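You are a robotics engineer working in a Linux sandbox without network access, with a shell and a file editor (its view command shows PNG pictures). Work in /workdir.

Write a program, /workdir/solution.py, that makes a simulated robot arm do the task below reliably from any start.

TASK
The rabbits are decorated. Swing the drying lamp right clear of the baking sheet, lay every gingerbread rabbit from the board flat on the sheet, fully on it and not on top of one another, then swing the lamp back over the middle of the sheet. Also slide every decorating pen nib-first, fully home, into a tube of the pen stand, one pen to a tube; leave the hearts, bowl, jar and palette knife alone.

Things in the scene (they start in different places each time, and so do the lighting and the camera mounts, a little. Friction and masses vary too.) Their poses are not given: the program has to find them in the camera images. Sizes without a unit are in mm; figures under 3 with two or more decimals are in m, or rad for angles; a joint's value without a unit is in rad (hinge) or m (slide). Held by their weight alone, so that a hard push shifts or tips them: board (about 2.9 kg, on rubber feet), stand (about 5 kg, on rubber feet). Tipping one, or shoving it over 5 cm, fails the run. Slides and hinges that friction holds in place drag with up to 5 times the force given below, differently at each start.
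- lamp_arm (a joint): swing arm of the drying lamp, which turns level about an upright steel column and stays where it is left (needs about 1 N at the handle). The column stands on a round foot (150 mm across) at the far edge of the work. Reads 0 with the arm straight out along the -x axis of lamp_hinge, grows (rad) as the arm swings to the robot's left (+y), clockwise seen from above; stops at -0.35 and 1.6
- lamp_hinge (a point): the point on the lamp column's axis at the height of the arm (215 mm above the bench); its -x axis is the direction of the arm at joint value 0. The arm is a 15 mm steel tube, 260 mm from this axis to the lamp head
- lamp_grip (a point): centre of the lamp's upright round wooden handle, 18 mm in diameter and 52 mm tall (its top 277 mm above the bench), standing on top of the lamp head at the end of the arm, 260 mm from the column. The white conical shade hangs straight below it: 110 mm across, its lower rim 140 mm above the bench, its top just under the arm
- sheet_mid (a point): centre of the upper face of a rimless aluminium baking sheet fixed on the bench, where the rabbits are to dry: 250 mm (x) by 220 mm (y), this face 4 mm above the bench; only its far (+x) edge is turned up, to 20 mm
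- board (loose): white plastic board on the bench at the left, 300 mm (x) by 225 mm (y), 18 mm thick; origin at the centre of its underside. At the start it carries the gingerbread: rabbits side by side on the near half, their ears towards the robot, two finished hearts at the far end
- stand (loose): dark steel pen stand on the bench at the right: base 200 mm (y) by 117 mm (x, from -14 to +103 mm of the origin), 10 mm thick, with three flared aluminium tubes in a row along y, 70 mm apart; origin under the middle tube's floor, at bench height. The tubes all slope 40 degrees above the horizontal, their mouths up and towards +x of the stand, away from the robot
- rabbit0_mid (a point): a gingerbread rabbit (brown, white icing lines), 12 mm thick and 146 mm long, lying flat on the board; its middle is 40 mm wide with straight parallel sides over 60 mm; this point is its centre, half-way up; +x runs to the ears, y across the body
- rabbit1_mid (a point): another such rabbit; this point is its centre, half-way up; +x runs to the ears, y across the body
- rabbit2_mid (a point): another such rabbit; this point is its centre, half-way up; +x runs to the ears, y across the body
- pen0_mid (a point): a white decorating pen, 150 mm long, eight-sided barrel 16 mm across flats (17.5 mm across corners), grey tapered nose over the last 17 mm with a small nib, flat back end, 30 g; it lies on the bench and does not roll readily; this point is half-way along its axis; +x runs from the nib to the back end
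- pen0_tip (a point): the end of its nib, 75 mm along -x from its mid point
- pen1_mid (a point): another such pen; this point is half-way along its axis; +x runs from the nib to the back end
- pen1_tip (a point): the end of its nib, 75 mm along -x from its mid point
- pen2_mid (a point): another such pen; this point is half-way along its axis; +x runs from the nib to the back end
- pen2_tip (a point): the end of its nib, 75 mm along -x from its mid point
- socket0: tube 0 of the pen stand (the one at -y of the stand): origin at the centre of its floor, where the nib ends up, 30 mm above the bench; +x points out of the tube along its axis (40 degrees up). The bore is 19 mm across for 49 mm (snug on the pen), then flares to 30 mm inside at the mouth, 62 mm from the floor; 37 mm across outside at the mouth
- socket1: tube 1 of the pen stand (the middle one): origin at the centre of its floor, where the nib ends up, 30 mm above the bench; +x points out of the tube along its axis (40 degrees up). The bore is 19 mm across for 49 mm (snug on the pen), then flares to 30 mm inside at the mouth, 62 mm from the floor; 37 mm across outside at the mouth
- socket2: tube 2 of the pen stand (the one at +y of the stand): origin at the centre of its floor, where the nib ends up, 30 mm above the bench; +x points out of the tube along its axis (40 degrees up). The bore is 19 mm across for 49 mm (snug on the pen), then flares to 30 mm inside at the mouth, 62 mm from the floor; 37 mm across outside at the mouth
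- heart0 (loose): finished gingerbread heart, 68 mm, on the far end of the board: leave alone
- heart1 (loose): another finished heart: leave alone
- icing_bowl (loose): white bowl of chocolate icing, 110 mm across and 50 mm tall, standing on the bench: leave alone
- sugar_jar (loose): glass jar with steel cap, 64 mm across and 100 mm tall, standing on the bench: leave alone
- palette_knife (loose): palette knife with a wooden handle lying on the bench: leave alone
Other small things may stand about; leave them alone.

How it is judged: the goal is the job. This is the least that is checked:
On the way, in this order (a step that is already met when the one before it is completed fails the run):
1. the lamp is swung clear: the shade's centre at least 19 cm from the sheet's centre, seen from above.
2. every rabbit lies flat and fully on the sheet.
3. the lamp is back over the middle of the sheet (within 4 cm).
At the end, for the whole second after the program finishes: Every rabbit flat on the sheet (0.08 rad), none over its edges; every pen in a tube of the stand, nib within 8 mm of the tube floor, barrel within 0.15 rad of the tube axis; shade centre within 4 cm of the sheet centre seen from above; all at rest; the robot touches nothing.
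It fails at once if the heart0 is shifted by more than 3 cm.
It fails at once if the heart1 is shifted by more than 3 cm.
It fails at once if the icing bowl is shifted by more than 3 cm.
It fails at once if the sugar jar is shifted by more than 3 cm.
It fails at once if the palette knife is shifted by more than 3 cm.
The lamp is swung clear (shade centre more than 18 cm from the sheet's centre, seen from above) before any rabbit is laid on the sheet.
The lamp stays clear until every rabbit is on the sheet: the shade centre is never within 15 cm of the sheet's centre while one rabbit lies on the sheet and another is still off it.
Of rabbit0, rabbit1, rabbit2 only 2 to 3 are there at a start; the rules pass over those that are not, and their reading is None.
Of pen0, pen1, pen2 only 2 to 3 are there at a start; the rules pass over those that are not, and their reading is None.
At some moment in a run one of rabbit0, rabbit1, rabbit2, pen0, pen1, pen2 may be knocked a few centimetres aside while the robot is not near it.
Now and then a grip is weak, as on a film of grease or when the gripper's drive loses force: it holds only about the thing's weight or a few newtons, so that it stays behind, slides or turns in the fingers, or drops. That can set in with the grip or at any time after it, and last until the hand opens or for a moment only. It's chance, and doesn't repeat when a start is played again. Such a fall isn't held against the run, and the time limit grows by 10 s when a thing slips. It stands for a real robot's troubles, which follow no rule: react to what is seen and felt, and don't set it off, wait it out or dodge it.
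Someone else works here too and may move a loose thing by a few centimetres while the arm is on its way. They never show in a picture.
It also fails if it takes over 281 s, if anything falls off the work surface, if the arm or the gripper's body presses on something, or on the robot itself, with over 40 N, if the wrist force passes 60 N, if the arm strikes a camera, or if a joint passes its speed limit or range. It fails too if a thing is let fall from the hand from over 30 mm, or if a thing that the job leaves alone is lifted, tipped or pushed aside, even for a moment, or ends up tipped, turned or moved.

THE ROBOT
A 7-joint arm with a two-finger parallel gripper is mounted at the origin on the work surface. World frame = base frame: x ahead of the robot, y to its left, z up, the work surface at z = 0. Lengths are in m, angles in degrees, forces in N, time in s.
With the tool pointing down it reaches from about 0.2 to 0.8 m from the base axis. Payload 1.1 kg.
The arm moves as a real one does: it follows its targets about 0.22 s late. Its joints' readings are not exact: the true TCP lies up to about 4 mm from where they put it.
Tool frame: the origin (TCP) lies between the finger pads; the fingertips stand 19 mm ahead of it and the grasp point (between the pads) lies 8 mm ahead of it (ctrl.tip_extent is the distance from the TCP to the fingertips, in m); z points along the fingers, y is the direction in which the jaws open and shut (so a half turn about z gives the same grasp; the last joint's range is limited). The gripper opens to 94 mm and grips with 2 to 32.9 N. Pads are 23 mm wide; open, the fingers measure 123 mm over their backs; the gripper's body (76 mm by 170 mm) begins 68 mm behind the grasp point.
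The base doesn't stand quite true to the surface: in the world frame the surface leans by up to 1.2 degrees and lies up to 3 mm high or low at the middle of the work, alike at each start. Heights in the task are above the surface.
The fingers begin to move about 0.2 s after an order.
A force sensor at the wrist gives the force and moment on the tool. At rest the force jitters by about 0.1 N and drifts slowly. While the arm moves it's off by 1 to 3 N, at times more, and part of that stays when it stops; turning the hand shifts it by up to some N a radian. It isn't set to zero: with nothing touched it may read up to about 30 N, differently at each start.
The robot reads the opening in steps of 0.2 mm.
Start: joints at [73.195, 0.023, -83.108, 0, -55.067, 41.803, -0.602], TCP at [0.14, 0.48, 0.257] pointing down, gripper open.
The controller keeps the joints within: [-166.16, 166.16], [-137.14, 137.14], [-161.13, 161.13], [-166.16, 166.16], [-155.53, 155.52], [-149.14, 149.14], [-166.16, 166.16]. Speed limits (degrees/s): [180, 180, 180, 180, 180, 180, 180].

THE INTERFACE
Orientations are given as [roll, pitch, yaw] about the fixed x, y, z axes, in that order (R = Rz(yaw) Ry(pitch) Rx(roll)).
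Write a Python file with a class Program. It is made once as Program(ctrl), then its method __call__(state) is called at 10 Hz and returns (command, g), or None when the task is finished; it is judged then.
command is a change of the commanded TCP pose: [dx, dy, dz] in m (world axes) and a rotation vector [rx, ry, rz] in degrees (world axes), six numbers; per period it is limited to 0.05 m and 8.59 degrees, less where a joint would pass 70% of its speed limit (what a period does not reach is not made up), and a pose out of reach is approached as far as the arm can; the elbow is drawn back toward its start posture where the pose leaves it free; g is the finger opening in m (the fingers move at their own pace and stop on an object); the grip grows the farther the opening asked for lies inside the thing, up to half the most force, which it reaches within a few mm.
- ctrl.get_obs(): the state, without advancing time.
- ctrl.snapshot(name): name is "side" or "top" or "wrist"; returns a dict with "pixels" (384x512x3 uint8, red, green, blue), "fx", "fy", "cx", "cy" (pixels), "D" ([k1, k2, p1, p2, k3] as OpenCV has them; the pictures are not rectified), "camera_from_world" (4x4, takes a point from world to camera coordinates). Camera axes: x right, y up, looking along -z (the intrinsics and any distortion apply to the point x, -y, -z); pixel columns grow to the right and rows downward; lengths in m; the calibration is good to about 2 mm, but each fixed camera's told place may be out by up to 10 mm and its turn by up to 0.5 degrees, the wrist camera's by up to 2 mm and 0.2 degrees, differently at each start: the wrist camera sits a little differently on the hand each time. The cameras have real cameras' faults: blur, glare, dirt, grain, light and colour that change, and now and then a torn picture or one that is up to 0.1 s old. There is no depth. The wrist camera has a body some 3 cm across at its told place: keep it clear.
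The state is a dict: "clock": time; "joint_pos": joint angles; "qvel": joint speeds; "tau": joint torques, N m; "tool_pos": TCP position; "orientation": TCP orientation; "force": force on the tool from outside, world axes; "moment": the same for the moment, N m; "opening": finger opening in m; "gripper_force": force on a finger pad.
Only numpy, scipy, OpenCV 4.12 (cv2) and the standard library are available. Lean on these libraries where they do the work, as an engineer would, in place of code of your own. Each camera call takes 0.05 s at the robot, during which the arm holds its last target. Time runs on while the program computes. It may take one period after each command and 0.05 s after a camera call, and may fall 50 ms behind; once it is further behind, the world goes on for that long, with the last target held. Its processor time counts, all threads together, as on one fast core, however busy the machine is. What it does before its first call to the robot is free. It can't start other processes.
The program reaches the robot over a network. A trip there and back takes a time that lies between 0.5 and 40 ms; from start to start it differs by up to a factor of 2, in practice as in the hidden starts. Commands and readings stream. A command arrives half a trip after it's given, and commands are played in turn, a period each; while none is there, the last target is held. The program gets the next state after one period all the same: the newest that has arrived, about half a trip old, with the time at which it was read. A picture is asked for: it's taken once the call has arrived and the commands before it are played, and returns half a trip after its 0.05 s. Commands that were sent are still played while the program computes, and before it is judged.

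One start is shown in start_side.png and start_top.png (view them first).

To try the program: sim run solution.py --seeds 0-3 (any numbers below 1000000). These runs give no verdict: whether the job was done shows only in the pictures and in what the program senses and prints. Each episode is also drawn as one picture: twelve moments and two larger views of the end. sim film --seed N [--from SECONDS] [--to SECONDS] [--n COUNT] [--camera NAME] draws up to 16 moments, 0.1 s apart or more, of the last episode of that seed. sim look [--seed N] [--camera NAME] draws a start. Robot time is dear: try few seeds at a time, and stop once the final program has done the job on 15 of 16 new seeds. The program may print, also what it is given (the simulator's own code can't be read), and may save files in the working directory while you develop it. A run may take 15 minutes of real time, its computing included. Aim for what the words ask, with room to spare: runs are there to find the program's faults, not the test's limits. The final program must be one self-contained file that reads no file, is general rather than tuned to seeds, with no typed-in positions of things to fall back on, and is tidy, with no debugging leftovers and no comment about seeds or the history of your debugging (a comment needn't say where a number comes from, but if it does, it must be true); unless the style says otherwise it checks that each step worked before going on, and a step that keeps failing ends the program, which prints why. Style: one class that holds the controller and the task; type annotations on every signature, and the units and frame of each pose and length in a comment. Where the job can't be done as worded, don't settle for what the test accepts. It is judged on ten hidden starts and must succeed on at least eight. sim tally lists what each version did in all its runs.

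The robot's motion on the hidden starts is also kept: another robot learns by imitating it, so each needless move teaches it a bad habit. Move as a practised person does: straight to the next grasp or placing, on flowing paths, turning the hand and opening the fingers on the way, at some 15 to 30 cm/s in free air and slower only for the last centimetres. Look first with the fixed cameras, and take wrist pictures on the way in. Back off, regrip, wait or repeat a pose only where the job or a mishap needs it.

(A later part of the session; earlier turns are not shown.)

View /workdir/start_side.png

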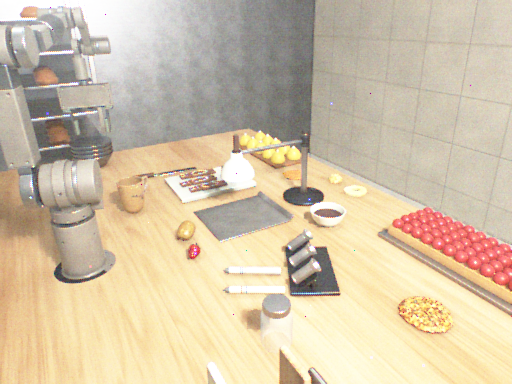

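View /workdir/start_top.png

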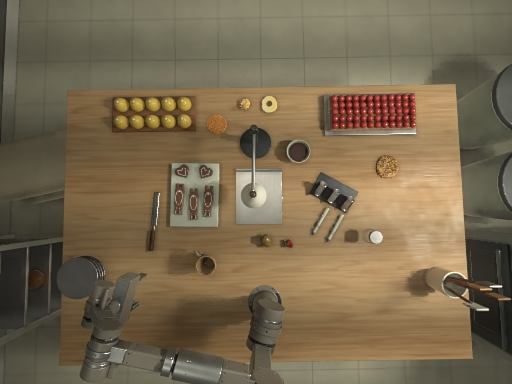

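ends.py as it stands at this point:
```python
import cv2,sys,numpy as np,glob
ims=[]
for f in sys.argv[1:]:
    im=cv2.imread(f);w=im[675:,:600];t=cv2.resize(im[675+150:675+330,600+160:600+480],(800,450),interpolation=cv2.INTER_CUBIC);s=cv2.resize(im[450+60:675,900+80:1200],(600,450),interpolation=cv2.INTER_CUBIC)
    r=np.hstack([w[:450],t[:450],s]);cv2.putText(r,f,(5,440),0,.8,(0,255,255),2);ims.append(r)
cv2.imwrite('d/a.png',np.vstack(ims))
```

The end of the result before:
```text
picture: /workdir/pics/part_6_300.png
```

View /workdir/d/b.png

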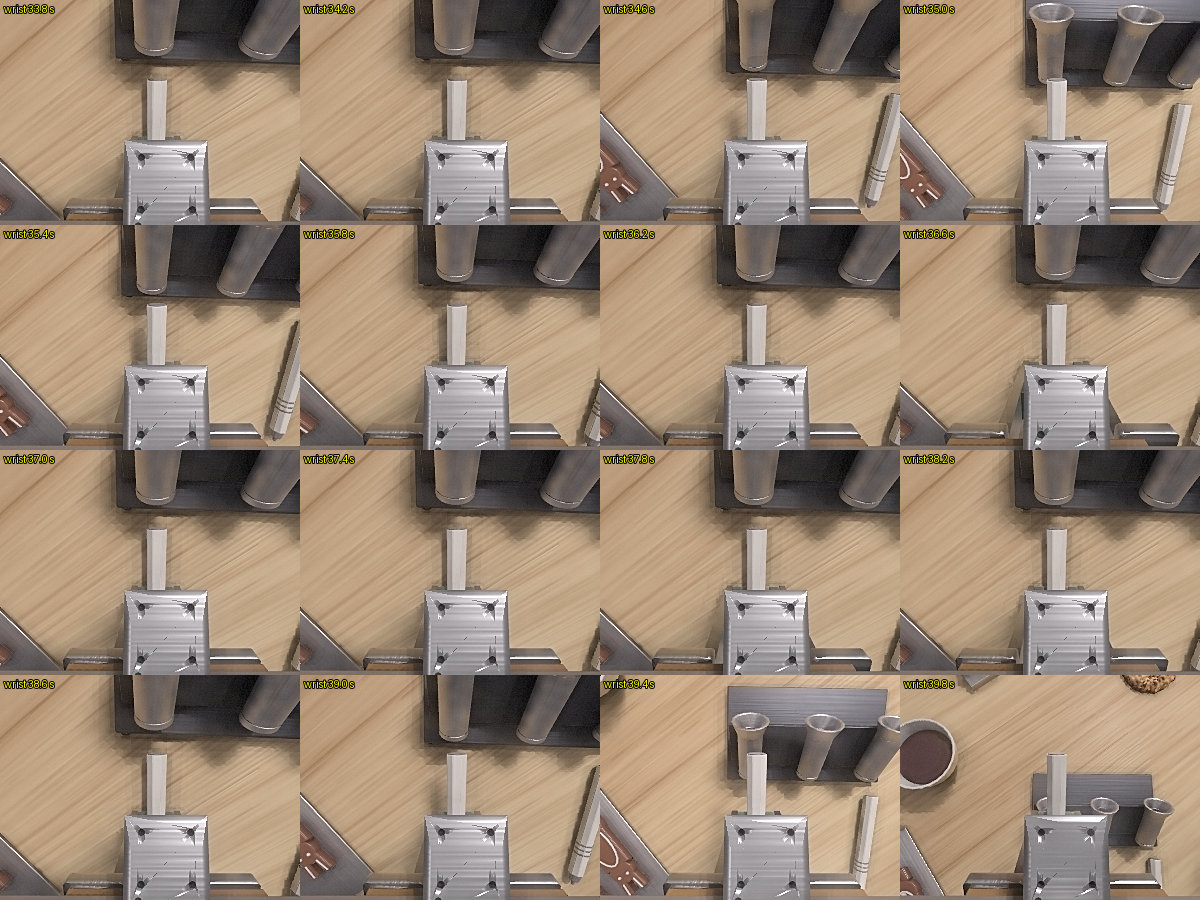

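```bash
cd /workdir && sim run solution.py --seeds 304-307 && python3 ends.py pics/film_*_30{4,5,6,7}.png
```

View /workdir/d/a.png

```text
seed 304: ran (62.82 s, 0.68 s of it while the program computed)
  peaks (forces smoothed over 0.04 s; joint_speed as a share of its limit): {'wrist_N': 18.09, 'joint_speed': 0.41}
  printed:
    20.0 s: the grip on the rabbit slipped
    22.4 s: the grip on the rabbit slipped
    Done: 2 rabbits laid, 3 pens stowed.
seed 305: ran (76.25 s, 0.87 s of it while the program computed)
  peaks (forces smoothed over 0.04 s; joint_speed as a share of its limit): {'wrist_N': 30.28, 'joint_speed': 0.4}; upsets: ['rabbit1 knocked at 18.1 s']
  printed:
    51.8 s: the grip on the pen slipped
    Done: 2 rabbits laid, 3 pens stowed.
seed 306: ran (63.92 s, 0.88 s of it while the program computed)
  peaks (forces smoothed over 0.04 s; joint_speed as a share of its limit): {'wrist_N': 22.38, 'joint_speed': 0.41}
  printed:
    Done: 3 rabbits laid, 3 pens stowed.
seed 307: ran (57.93 s, 0.56 s of it while the program computed)
  peaks (forces smoothed over 0.04 s; joint_speed as a share of its limit): {'wrist_N': 15.12, 'joint_speed': 0.48}
  printed:
    Done: 2 rabbits laid, 3 pens stowed.
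seed 304 drawn, picture: /workdir/pics/film_52_304.png
seed 305 drawn, picture: /workdir/pics/film_52_305.png
seed 306 drawn, picture: /workdir/pics/film_52_306.png
seed 307 drawn, picture: /workdir/pics/film_52_307.png
4 run
```

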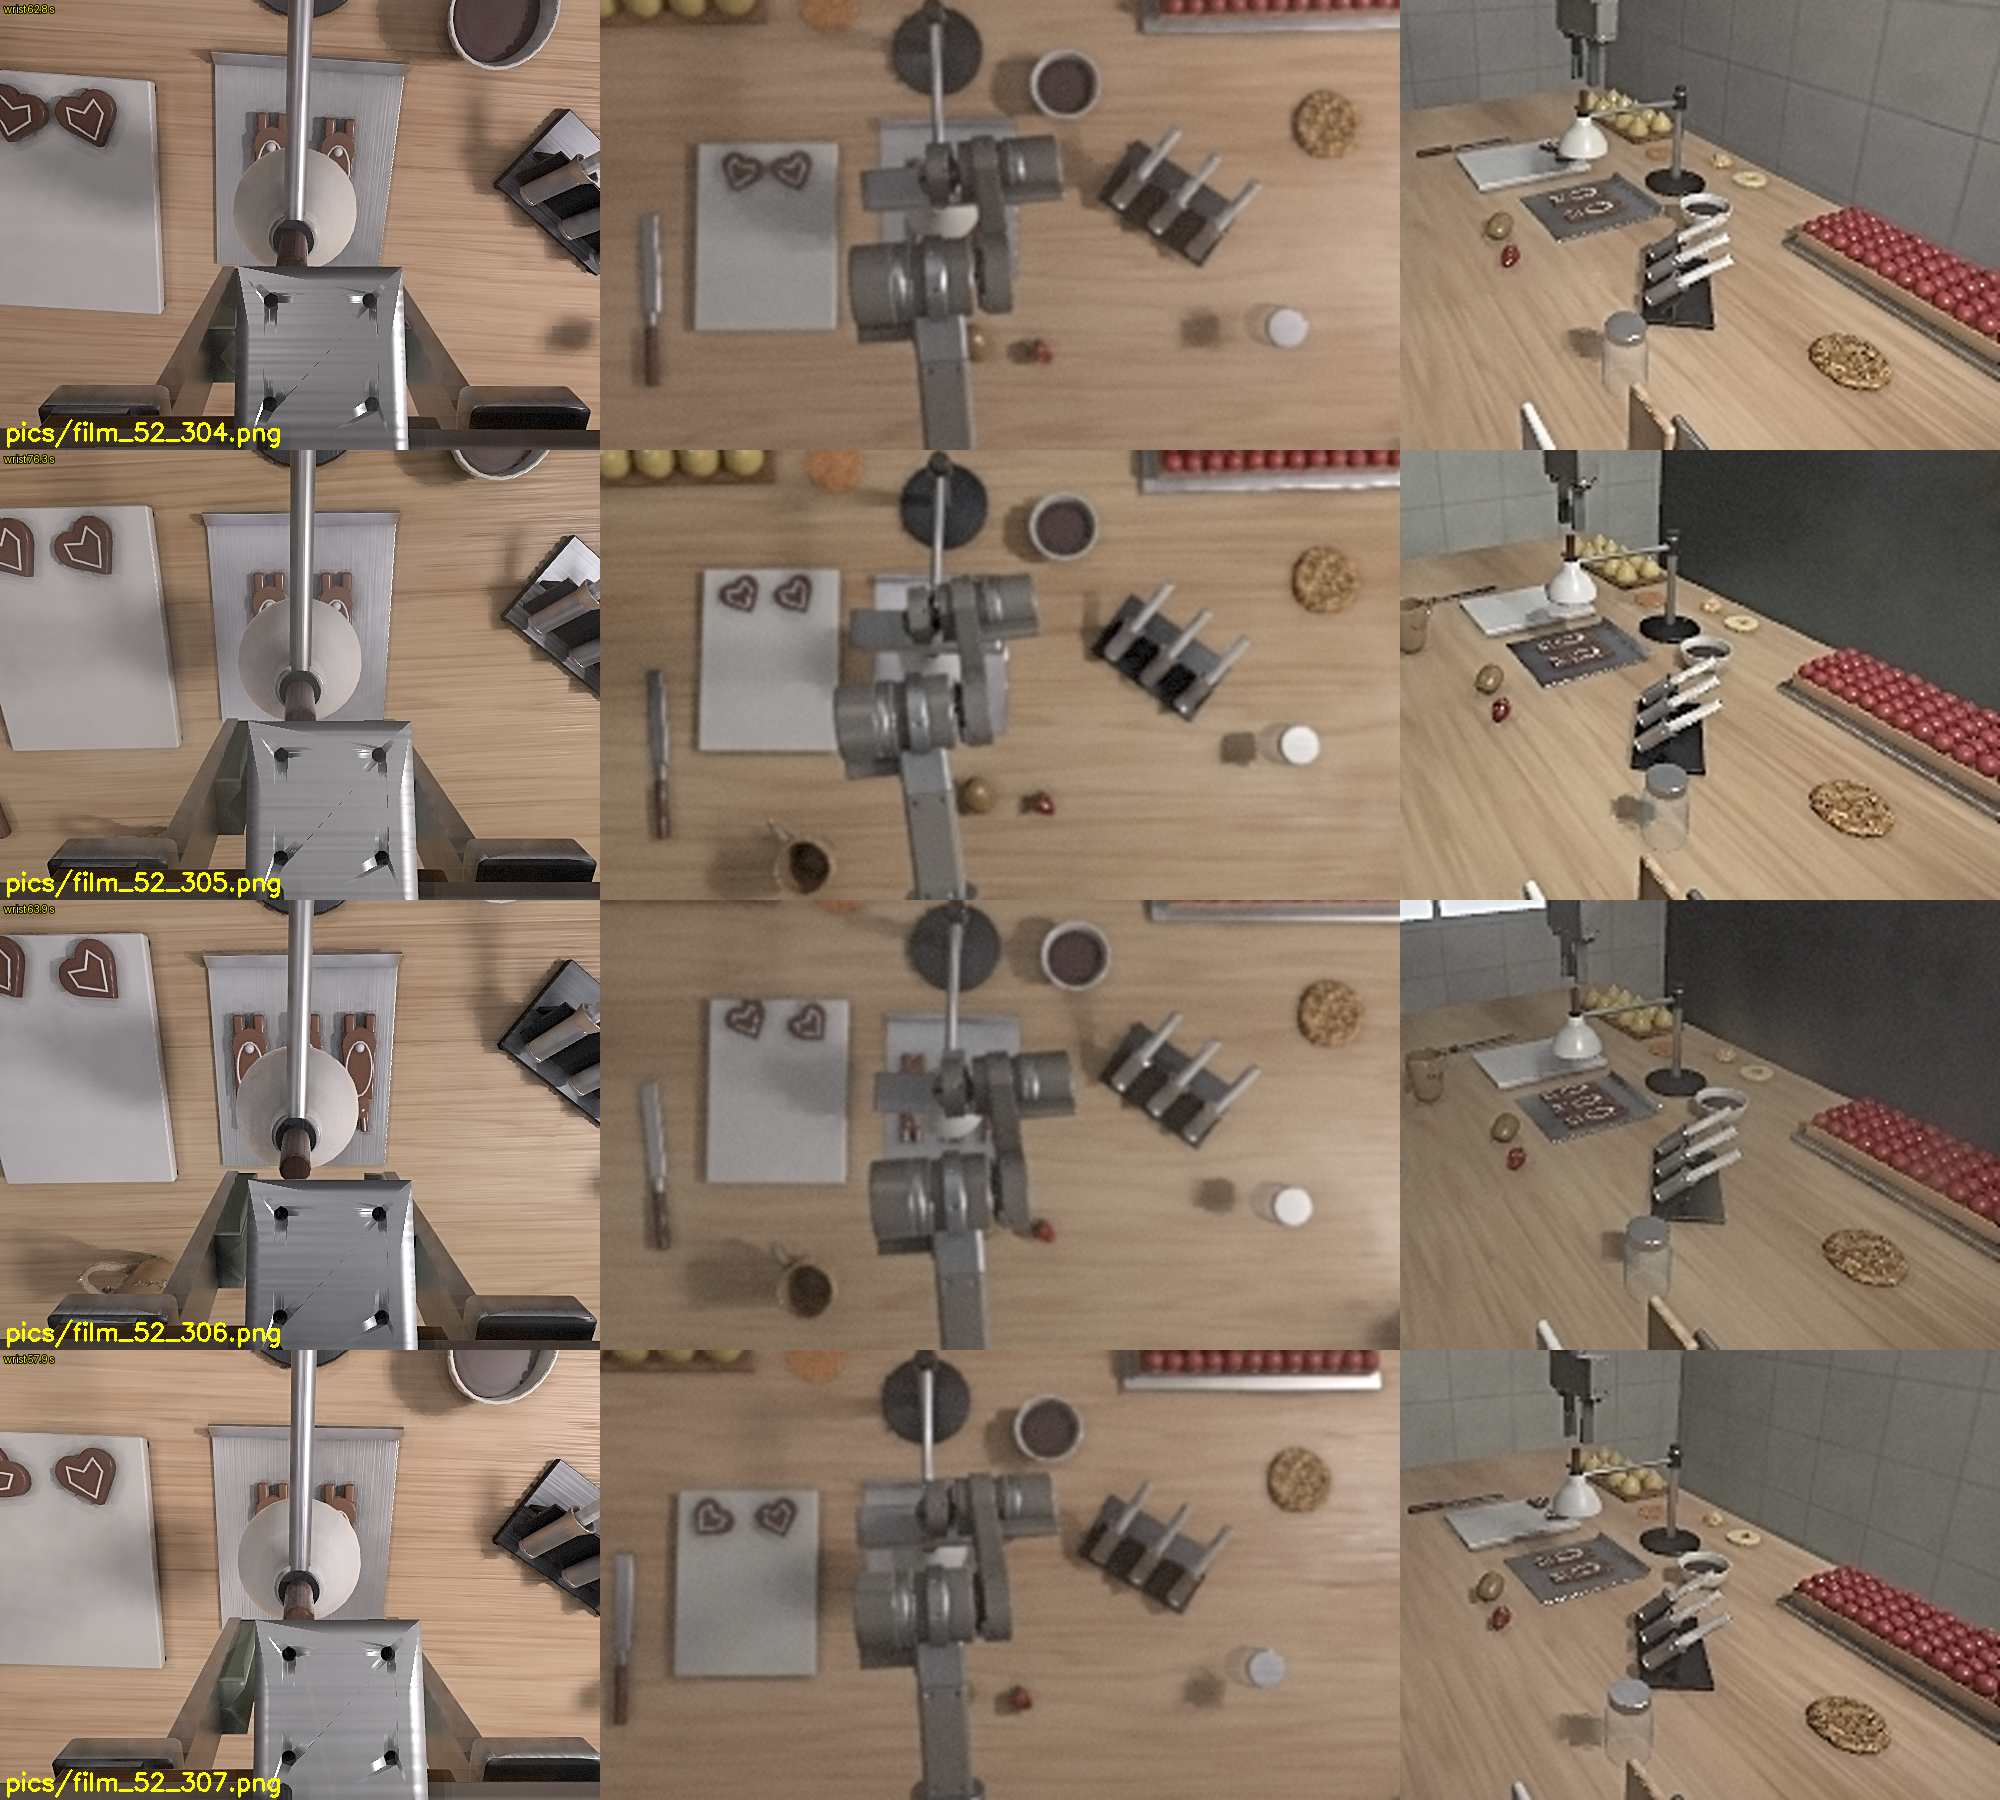

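```bash
cd /workdir && sim film --seed 305 --from 17 --to 36 --n 16 --camera wrist; sim film --seed 305 --from 50 --to 60 --n 16 --camera wrist; python3 -c "
import cv2,glob,os,numpy as np
f=sorted(glob.glob('pics/part*'),key=os.path.getmtime)[-2:];cv2.imwrite('d/b.png',np.vstack([cv2.imread(x) for x in f]))"; sim run solution.py --seeds 308-311 && python3 ends.py pics/film_*_3{08,09,10,11}.png
```

View /workdir/d/b.png

View /workdir/d/a.png

```text
picture: /workdir/pics/part_7_305.png
picture: /workdir/pics/part_8_305.png
seed 308: ran (67.82 s, 0.63 s of it while the program computed)
  peaks (forces smoothed over 0.04 s; joint_speed as a share of its limit): {'wrist_N': 22.46, 'joint_speed': 0.43}; upsets: ['rabbit2 knocked at 49.0 s']
  printed:
    12.9 s: the grip on the rabbit slipped
    14.5 s: the grip on the rabbit slipped
    Done: 3 rabbits laid, 3 pens stowed.
seed 309: ran (64.35 s, 0.68 s of it while the program computed)
  peaks (forces smoothed over 0.04 s; joint_speed as a share of its limit): {'wrist_N': 17.47, 'joint_speed': 0.4}; upsets: ['rabbit1 knocked at 38.6 s']
  printed:
    Done: 3 rabbits laid, 3 pens stowed.
seed 310: ran (58.58 s, 0.55 s of it while the program computed)
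  peaks (forces smoothed over 0.04 s; joint_speed as a share of its limit): {'wrist_N': 18.91, 'joint_speed': 0.48}
  printed:
    Done: 2 rabbits laid, 3 pens stowed.
seed 311: ran (79.92 s, 1.58 s of it while the program computed)
  peaks (forces smoothed over 0.04 s; joint_speed as a share of its limit): {'wrist_N': 18.66, 'joint_speed': 0.41}; upsets: ['rabbit2 knocked at 35.1 s']
  printed:
    58.7 s: a rabbit is out of place
    Done: 3 rabbits laid, 3 pens stowed.
seed 308 drawn, picture: /workdir/pics/film_56_308.png
seed 309 drawn, picture: /workdir/pics/film_56_309.png
seed 310 drawn, picture: /workdir/pics/film_56_310.png
seed 311 drawn, picture: /workdir/pics/film_56_311.png
4 run
```

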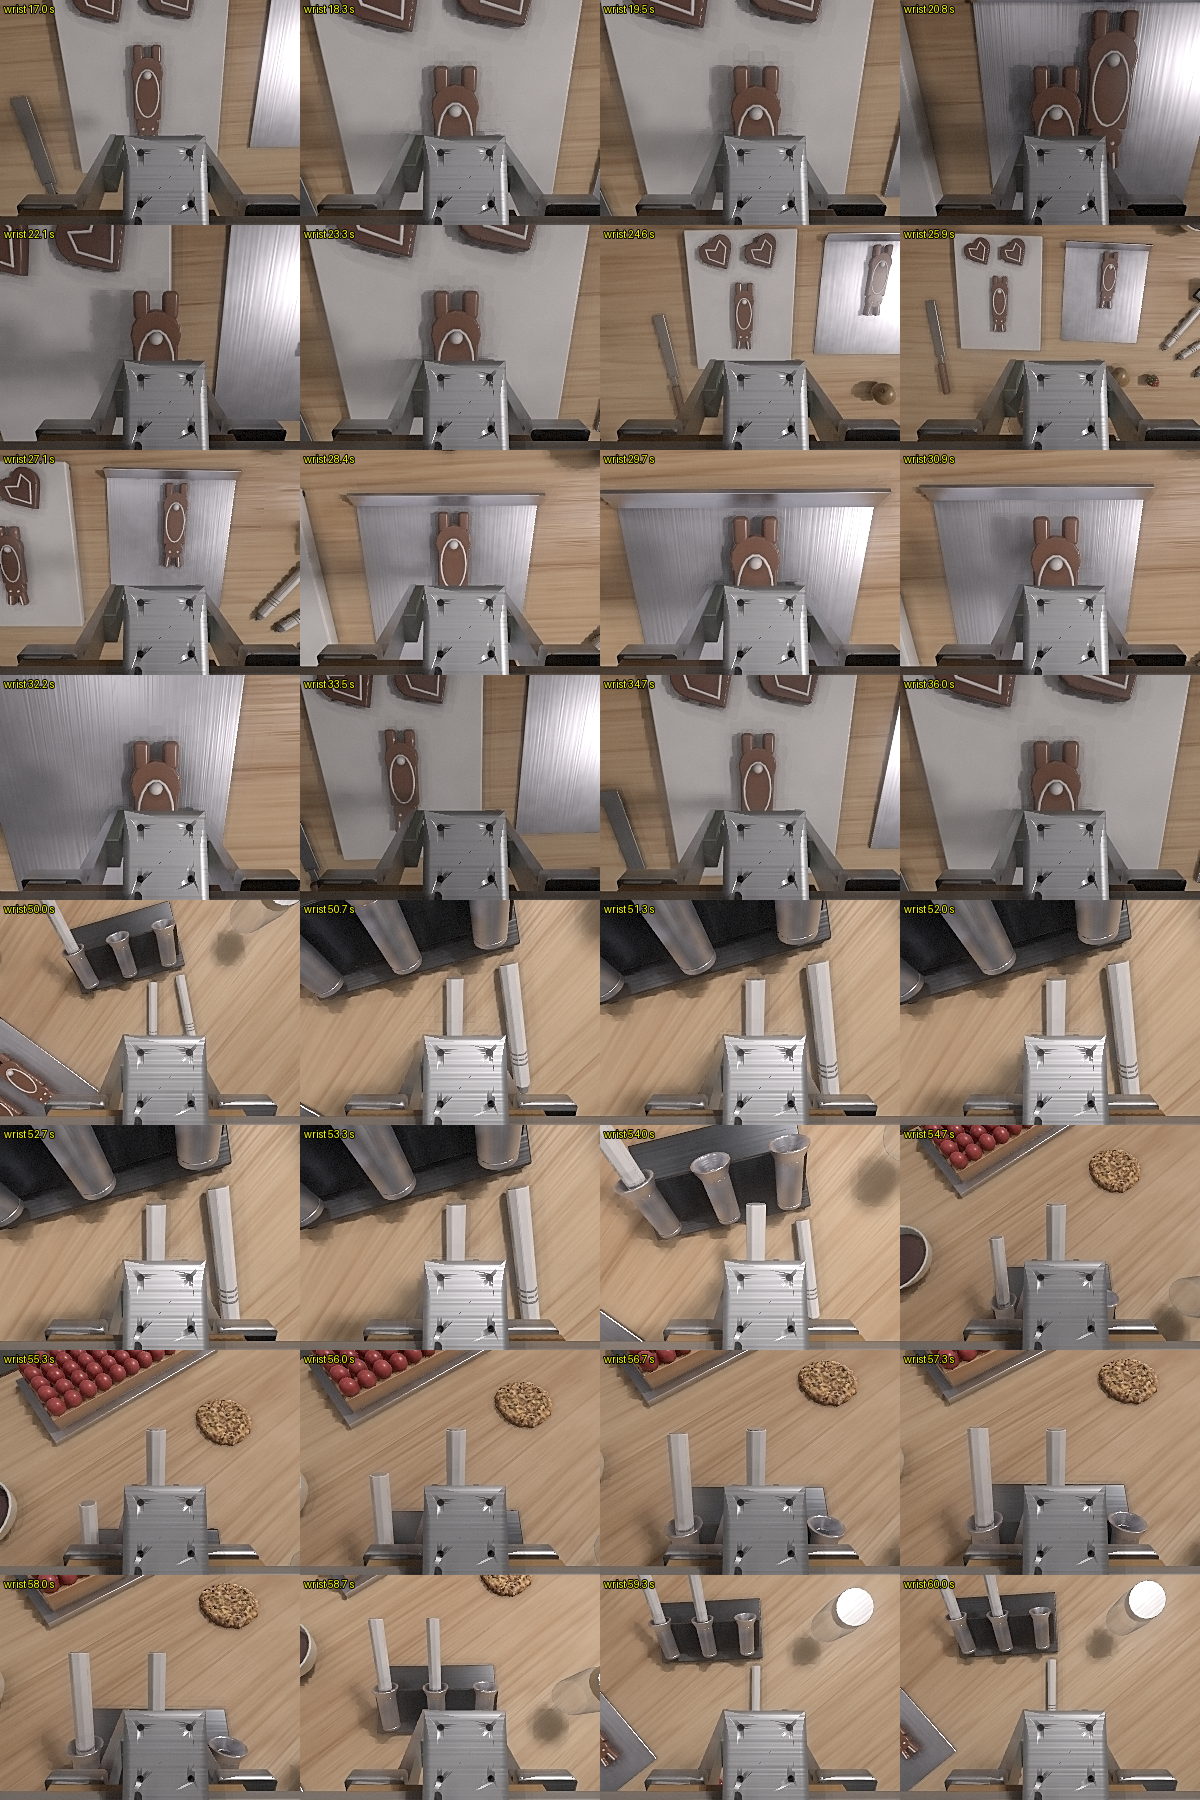

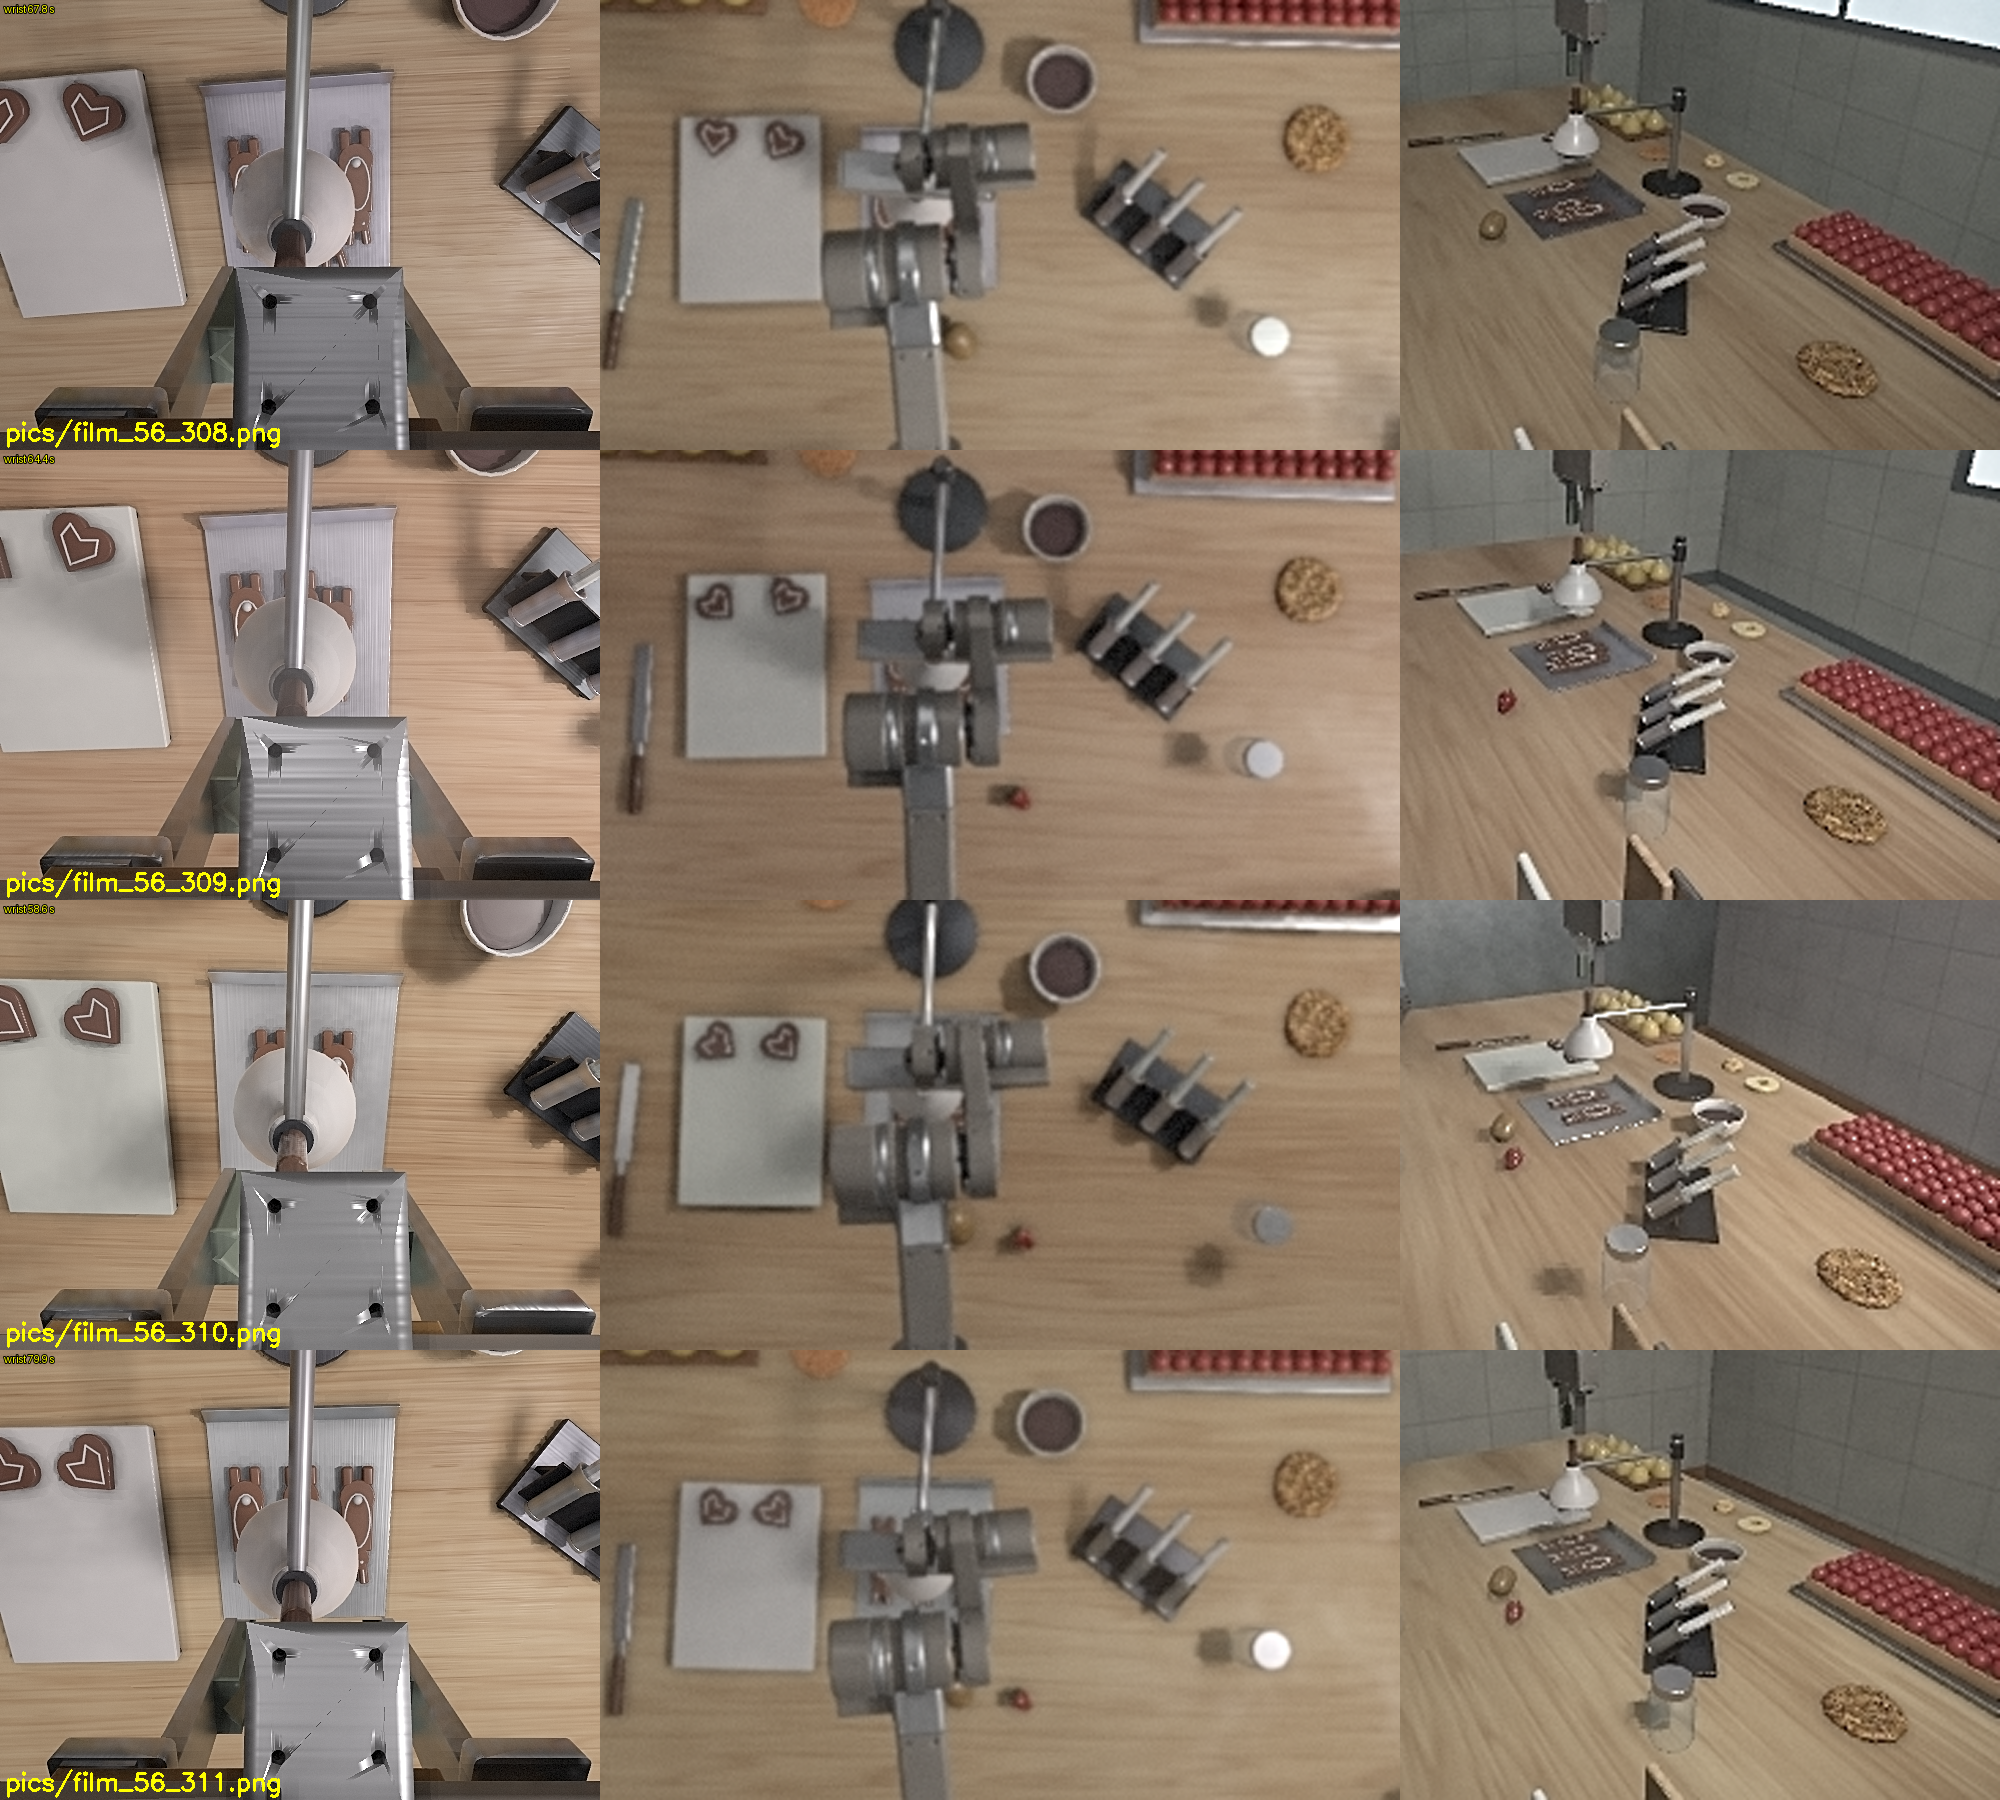

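```bash
cd /workdir && sim film --seed 308 --from 60.8 --to 61.1 --n 4 --camera wrist; sim film --seed 308 --from 62.8 --to 63 --n 1 --camera top; python3 -c "
import cv2,glob,os,numpy as np
f=sorted(glob.glob('pics/part*'),key=os.path.getmtime)[-2:];a,b=[cv2.imread(x) for x in f];print(a.shape,b.shape);h,w=b.shape[:2]
c=cv2.resize(b[int(h*.38):int(h*.65),int(w*.38):int(w*.62)],(a.shape[1],int(a.shape[1]*.8)),interpolation=cv2.INTER_CUBIC);cv2.imwrite('d/b.png',np.vstack([a,c]))"; sim run solution.py --seeds 312-315 && python3 ends.py pics/film_*_31{2,3,4,5}.png; sim tally; cmp solution.py final3.py
```

View /workdir/d/b.png

View /workdir/d/a.png

```text
picture: /workdir/pics/part_9_308.png
picture: /workdir/pics/part_10_308.png
(900, 1200, 3) (450, 1200, 3)
seed 312: ran (50.32 s, 0.37 s of it while the program computed)
  peaks (forces smoothed over 0.04 s; joint_speed as a share of its limit): {'wrist_N': 18.33, 'joint_speed': 0.4}; upsets: ['rabbit2 knocked at 22.6 s']
  printed:
    25.8 s: the grip on the pen slipped
    Done: 2 rabbits laid, 2 pens stowed.
seed 313: ran (59.03 s, 0.62 s of it while the program computed)
  peaks (forces smoothed over 0.04 s; joint_speed as a share of its limit): {'wrist_N': 17.93, 'joint_speed': 0.54}; upsets: ['pen2 knocked at 52.8 s']
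  printed:
    25.8 s: the grip on the pen slipped
    Done: 2 rabbits laid, 3 pens stowed.
seed 314: ran (54.48 s, 1.12 s of it while the program computed)
  peaks (forces smoothed over 0.04 s; joint_speed as a share of its limit): {'wrist_N': 16.46, 'joint_speed': 0.39}; upsets: ['pen0 knocked at 37.7 s']
  printed:
    Done: 2 rabbits laid, 2 pens stowed.
seed 315: ran (63.43 s, 0.57 s of it while the program computed)
  peaks (forces smoothed over 0.04 s; joint_speed as a share of its limit): {'wrist_N': 18.88, 'joint_speed': 0.54}; upsets: ['pen0 knocked at 58.1 s']
  printed:
    Done: 3 rabbits laid, 3 pens stowed.
seed 312 drawn, picture: /workdir/pics/film_60_312.png
seed 313 drawn, picture: /workdir/pics/film_60_313.png
seed 314 drawn, picture: /workdir/pics/film_60_314.png
seed 315 drawn, picture: /workdir/pics/film_60_315.png
4 run
versions 1-4: 14 runs
version 5, dev.py: 4 runs, on seeds 4-7; peak wrist force 19 N, highest fall 1 mm, largest shift of a thing to be left alone 0 mm
version 6, dev.py: 1 runs, on seeds 7; peak wrist force 20 N, highest fall 1 mm, largest shift of a thing to be left alone 0 mm
version 7, dev.py: 4 runs, on seeds 8-11; peak wrist force 19 N, highest fall 1 mm, largest shift of a thing to be left alone 0 mm
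version 8, dev.py: 3 runs, on seeds 12-14; peak wrist force 36 N, highest fall 57 mm, largest shift of a thing to be left alone 2 mm
version 9, dev.py: 1 runs, on seeds 7; peak wrist force 18 N, highest fall 4 mm, largest shift of a thing to be left alone 0 mm
version 10, dev.py: 2 runs, on seeds 12,14; peak wrist force 34 N, highest fall 66 mm, largest shift of a thing to be left alone 2 mm
version 11, dev.py: 1 runs, on seeds 15; peak wrist force 14 N, highest fall 1 mm, largest shift of a thing to be left alone 0 mm
version 12, dev.py: 1 runs, on seeds 16; peak wrist force 18 N, highest fall 1 mm, largest shift of a thing to be left alone 0 mm
version 13, solution.py: 4 runs, on seeds 100-103; peak wrist force 27 N, highest fall 1 mm, largest shift of a thing to be left alone 0 mm
version 14, solution.py: 8 runs, on seeds 200-207; peak wrist force 31 N, highest fall 1 mm, largest shift of a thing to be left alone 0 mm
version 15, dev.py: 1 runs, on seeds 206; peak wrist force 25 N, highest fall 1 mm, largest shift of a thing to be left alone 0 mm
version 16, solution.py as it stands: 16 runs, on seeds 300-315; peak wrist force 30 N, highest fall 1 mm, largest shift of a thing to be left alone 0 mm
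```

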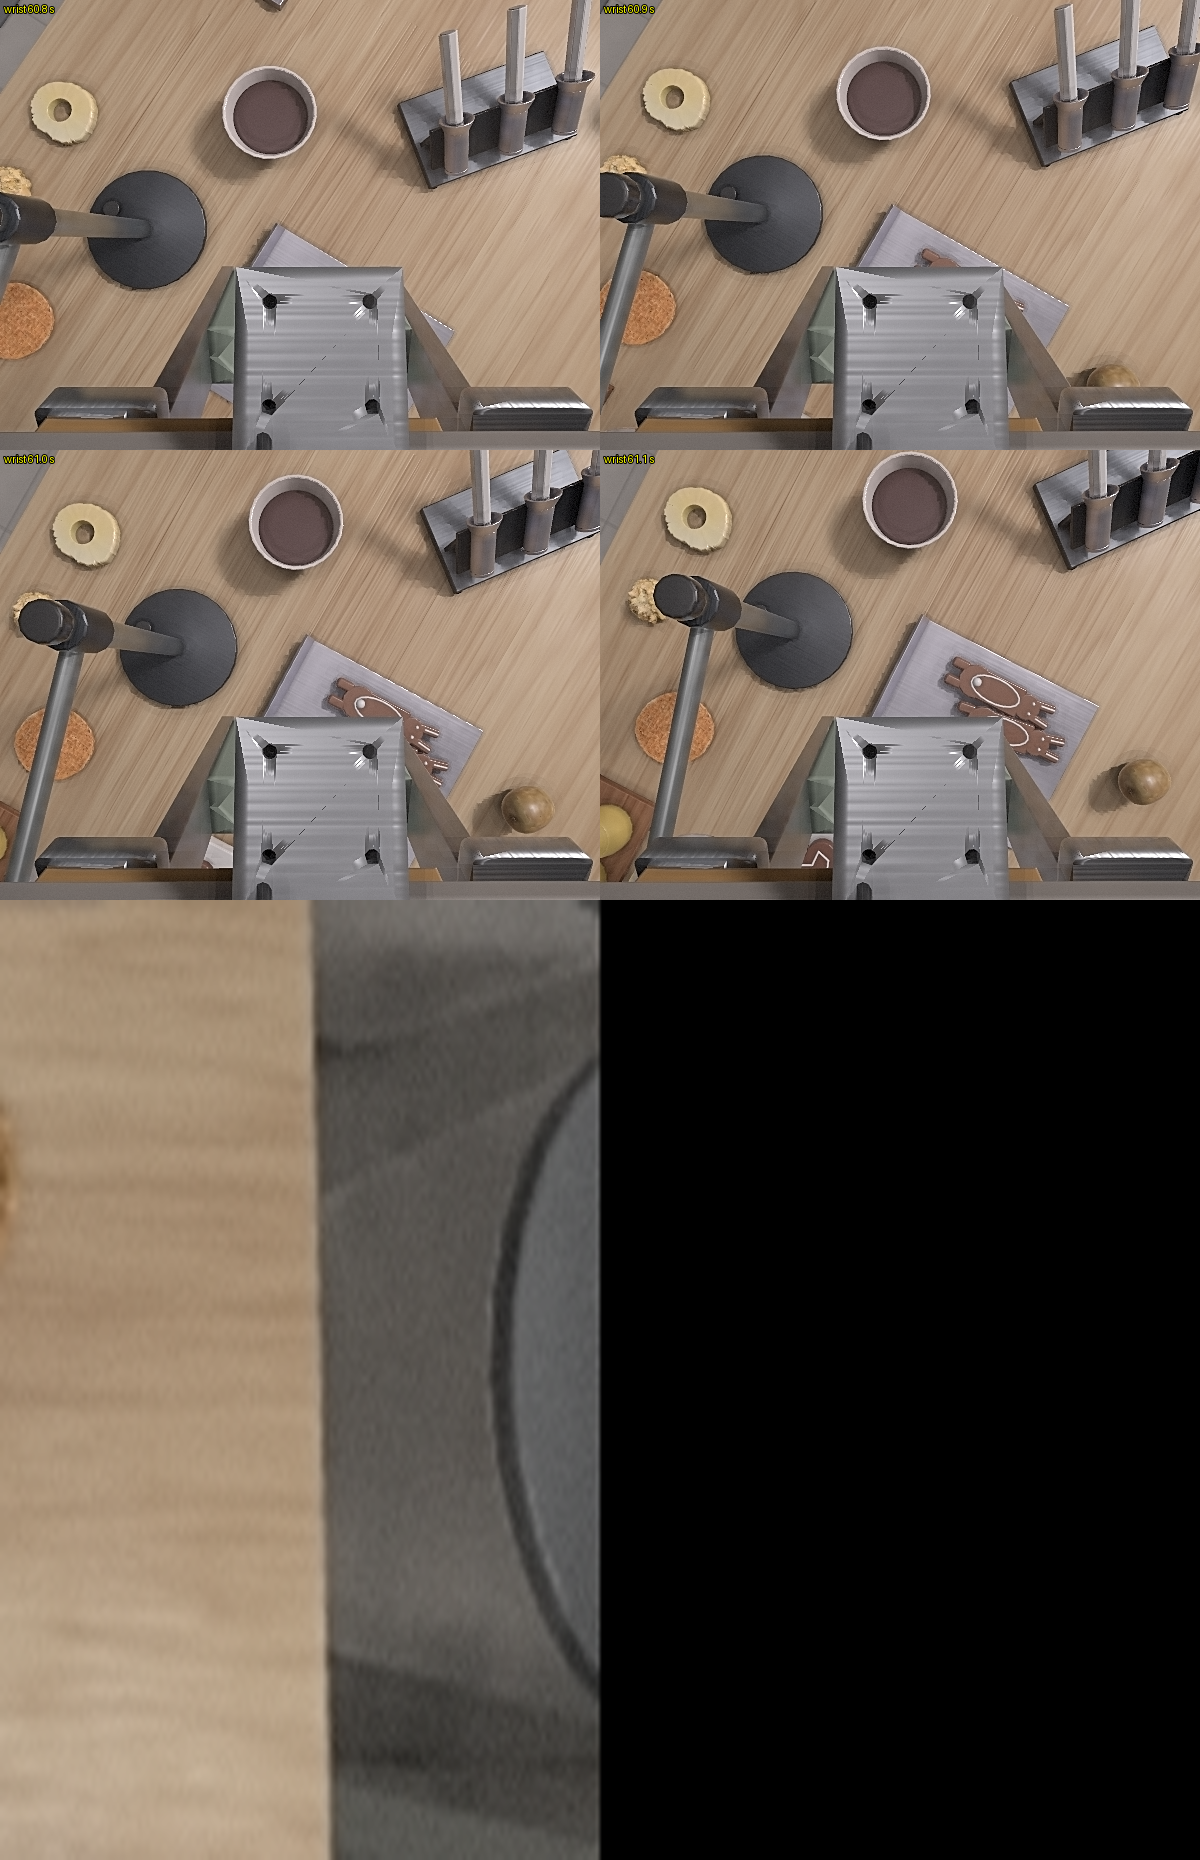

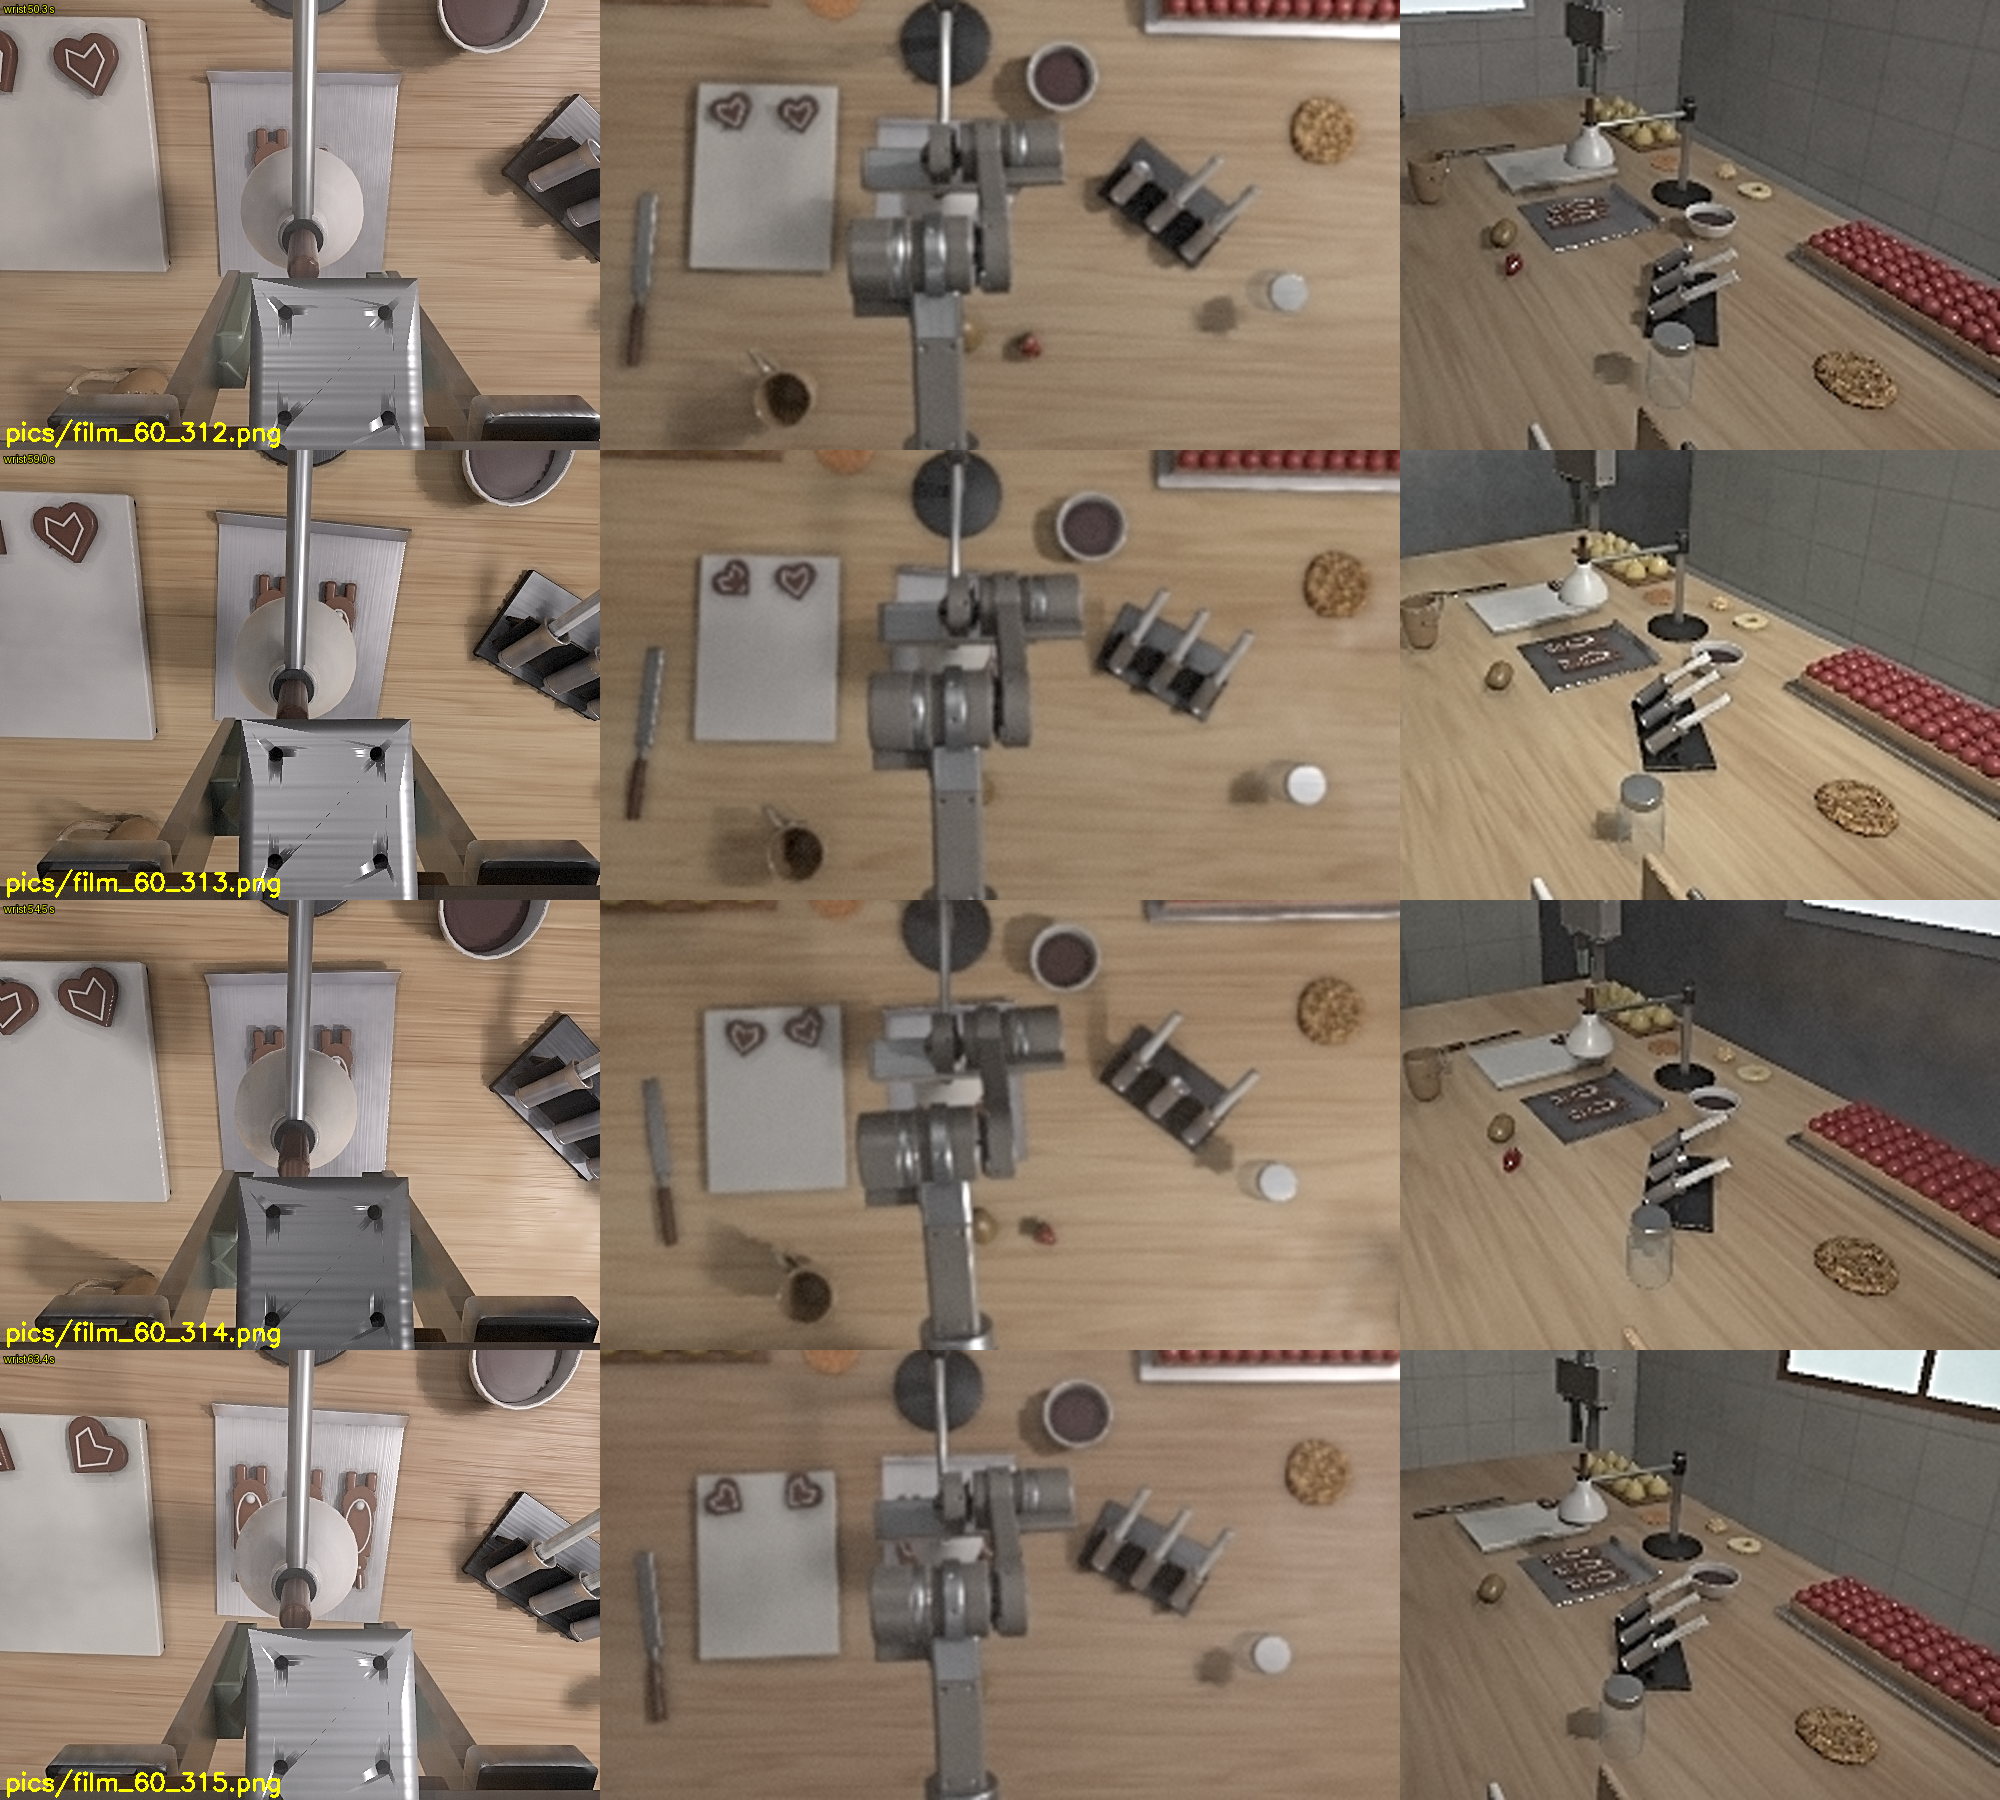

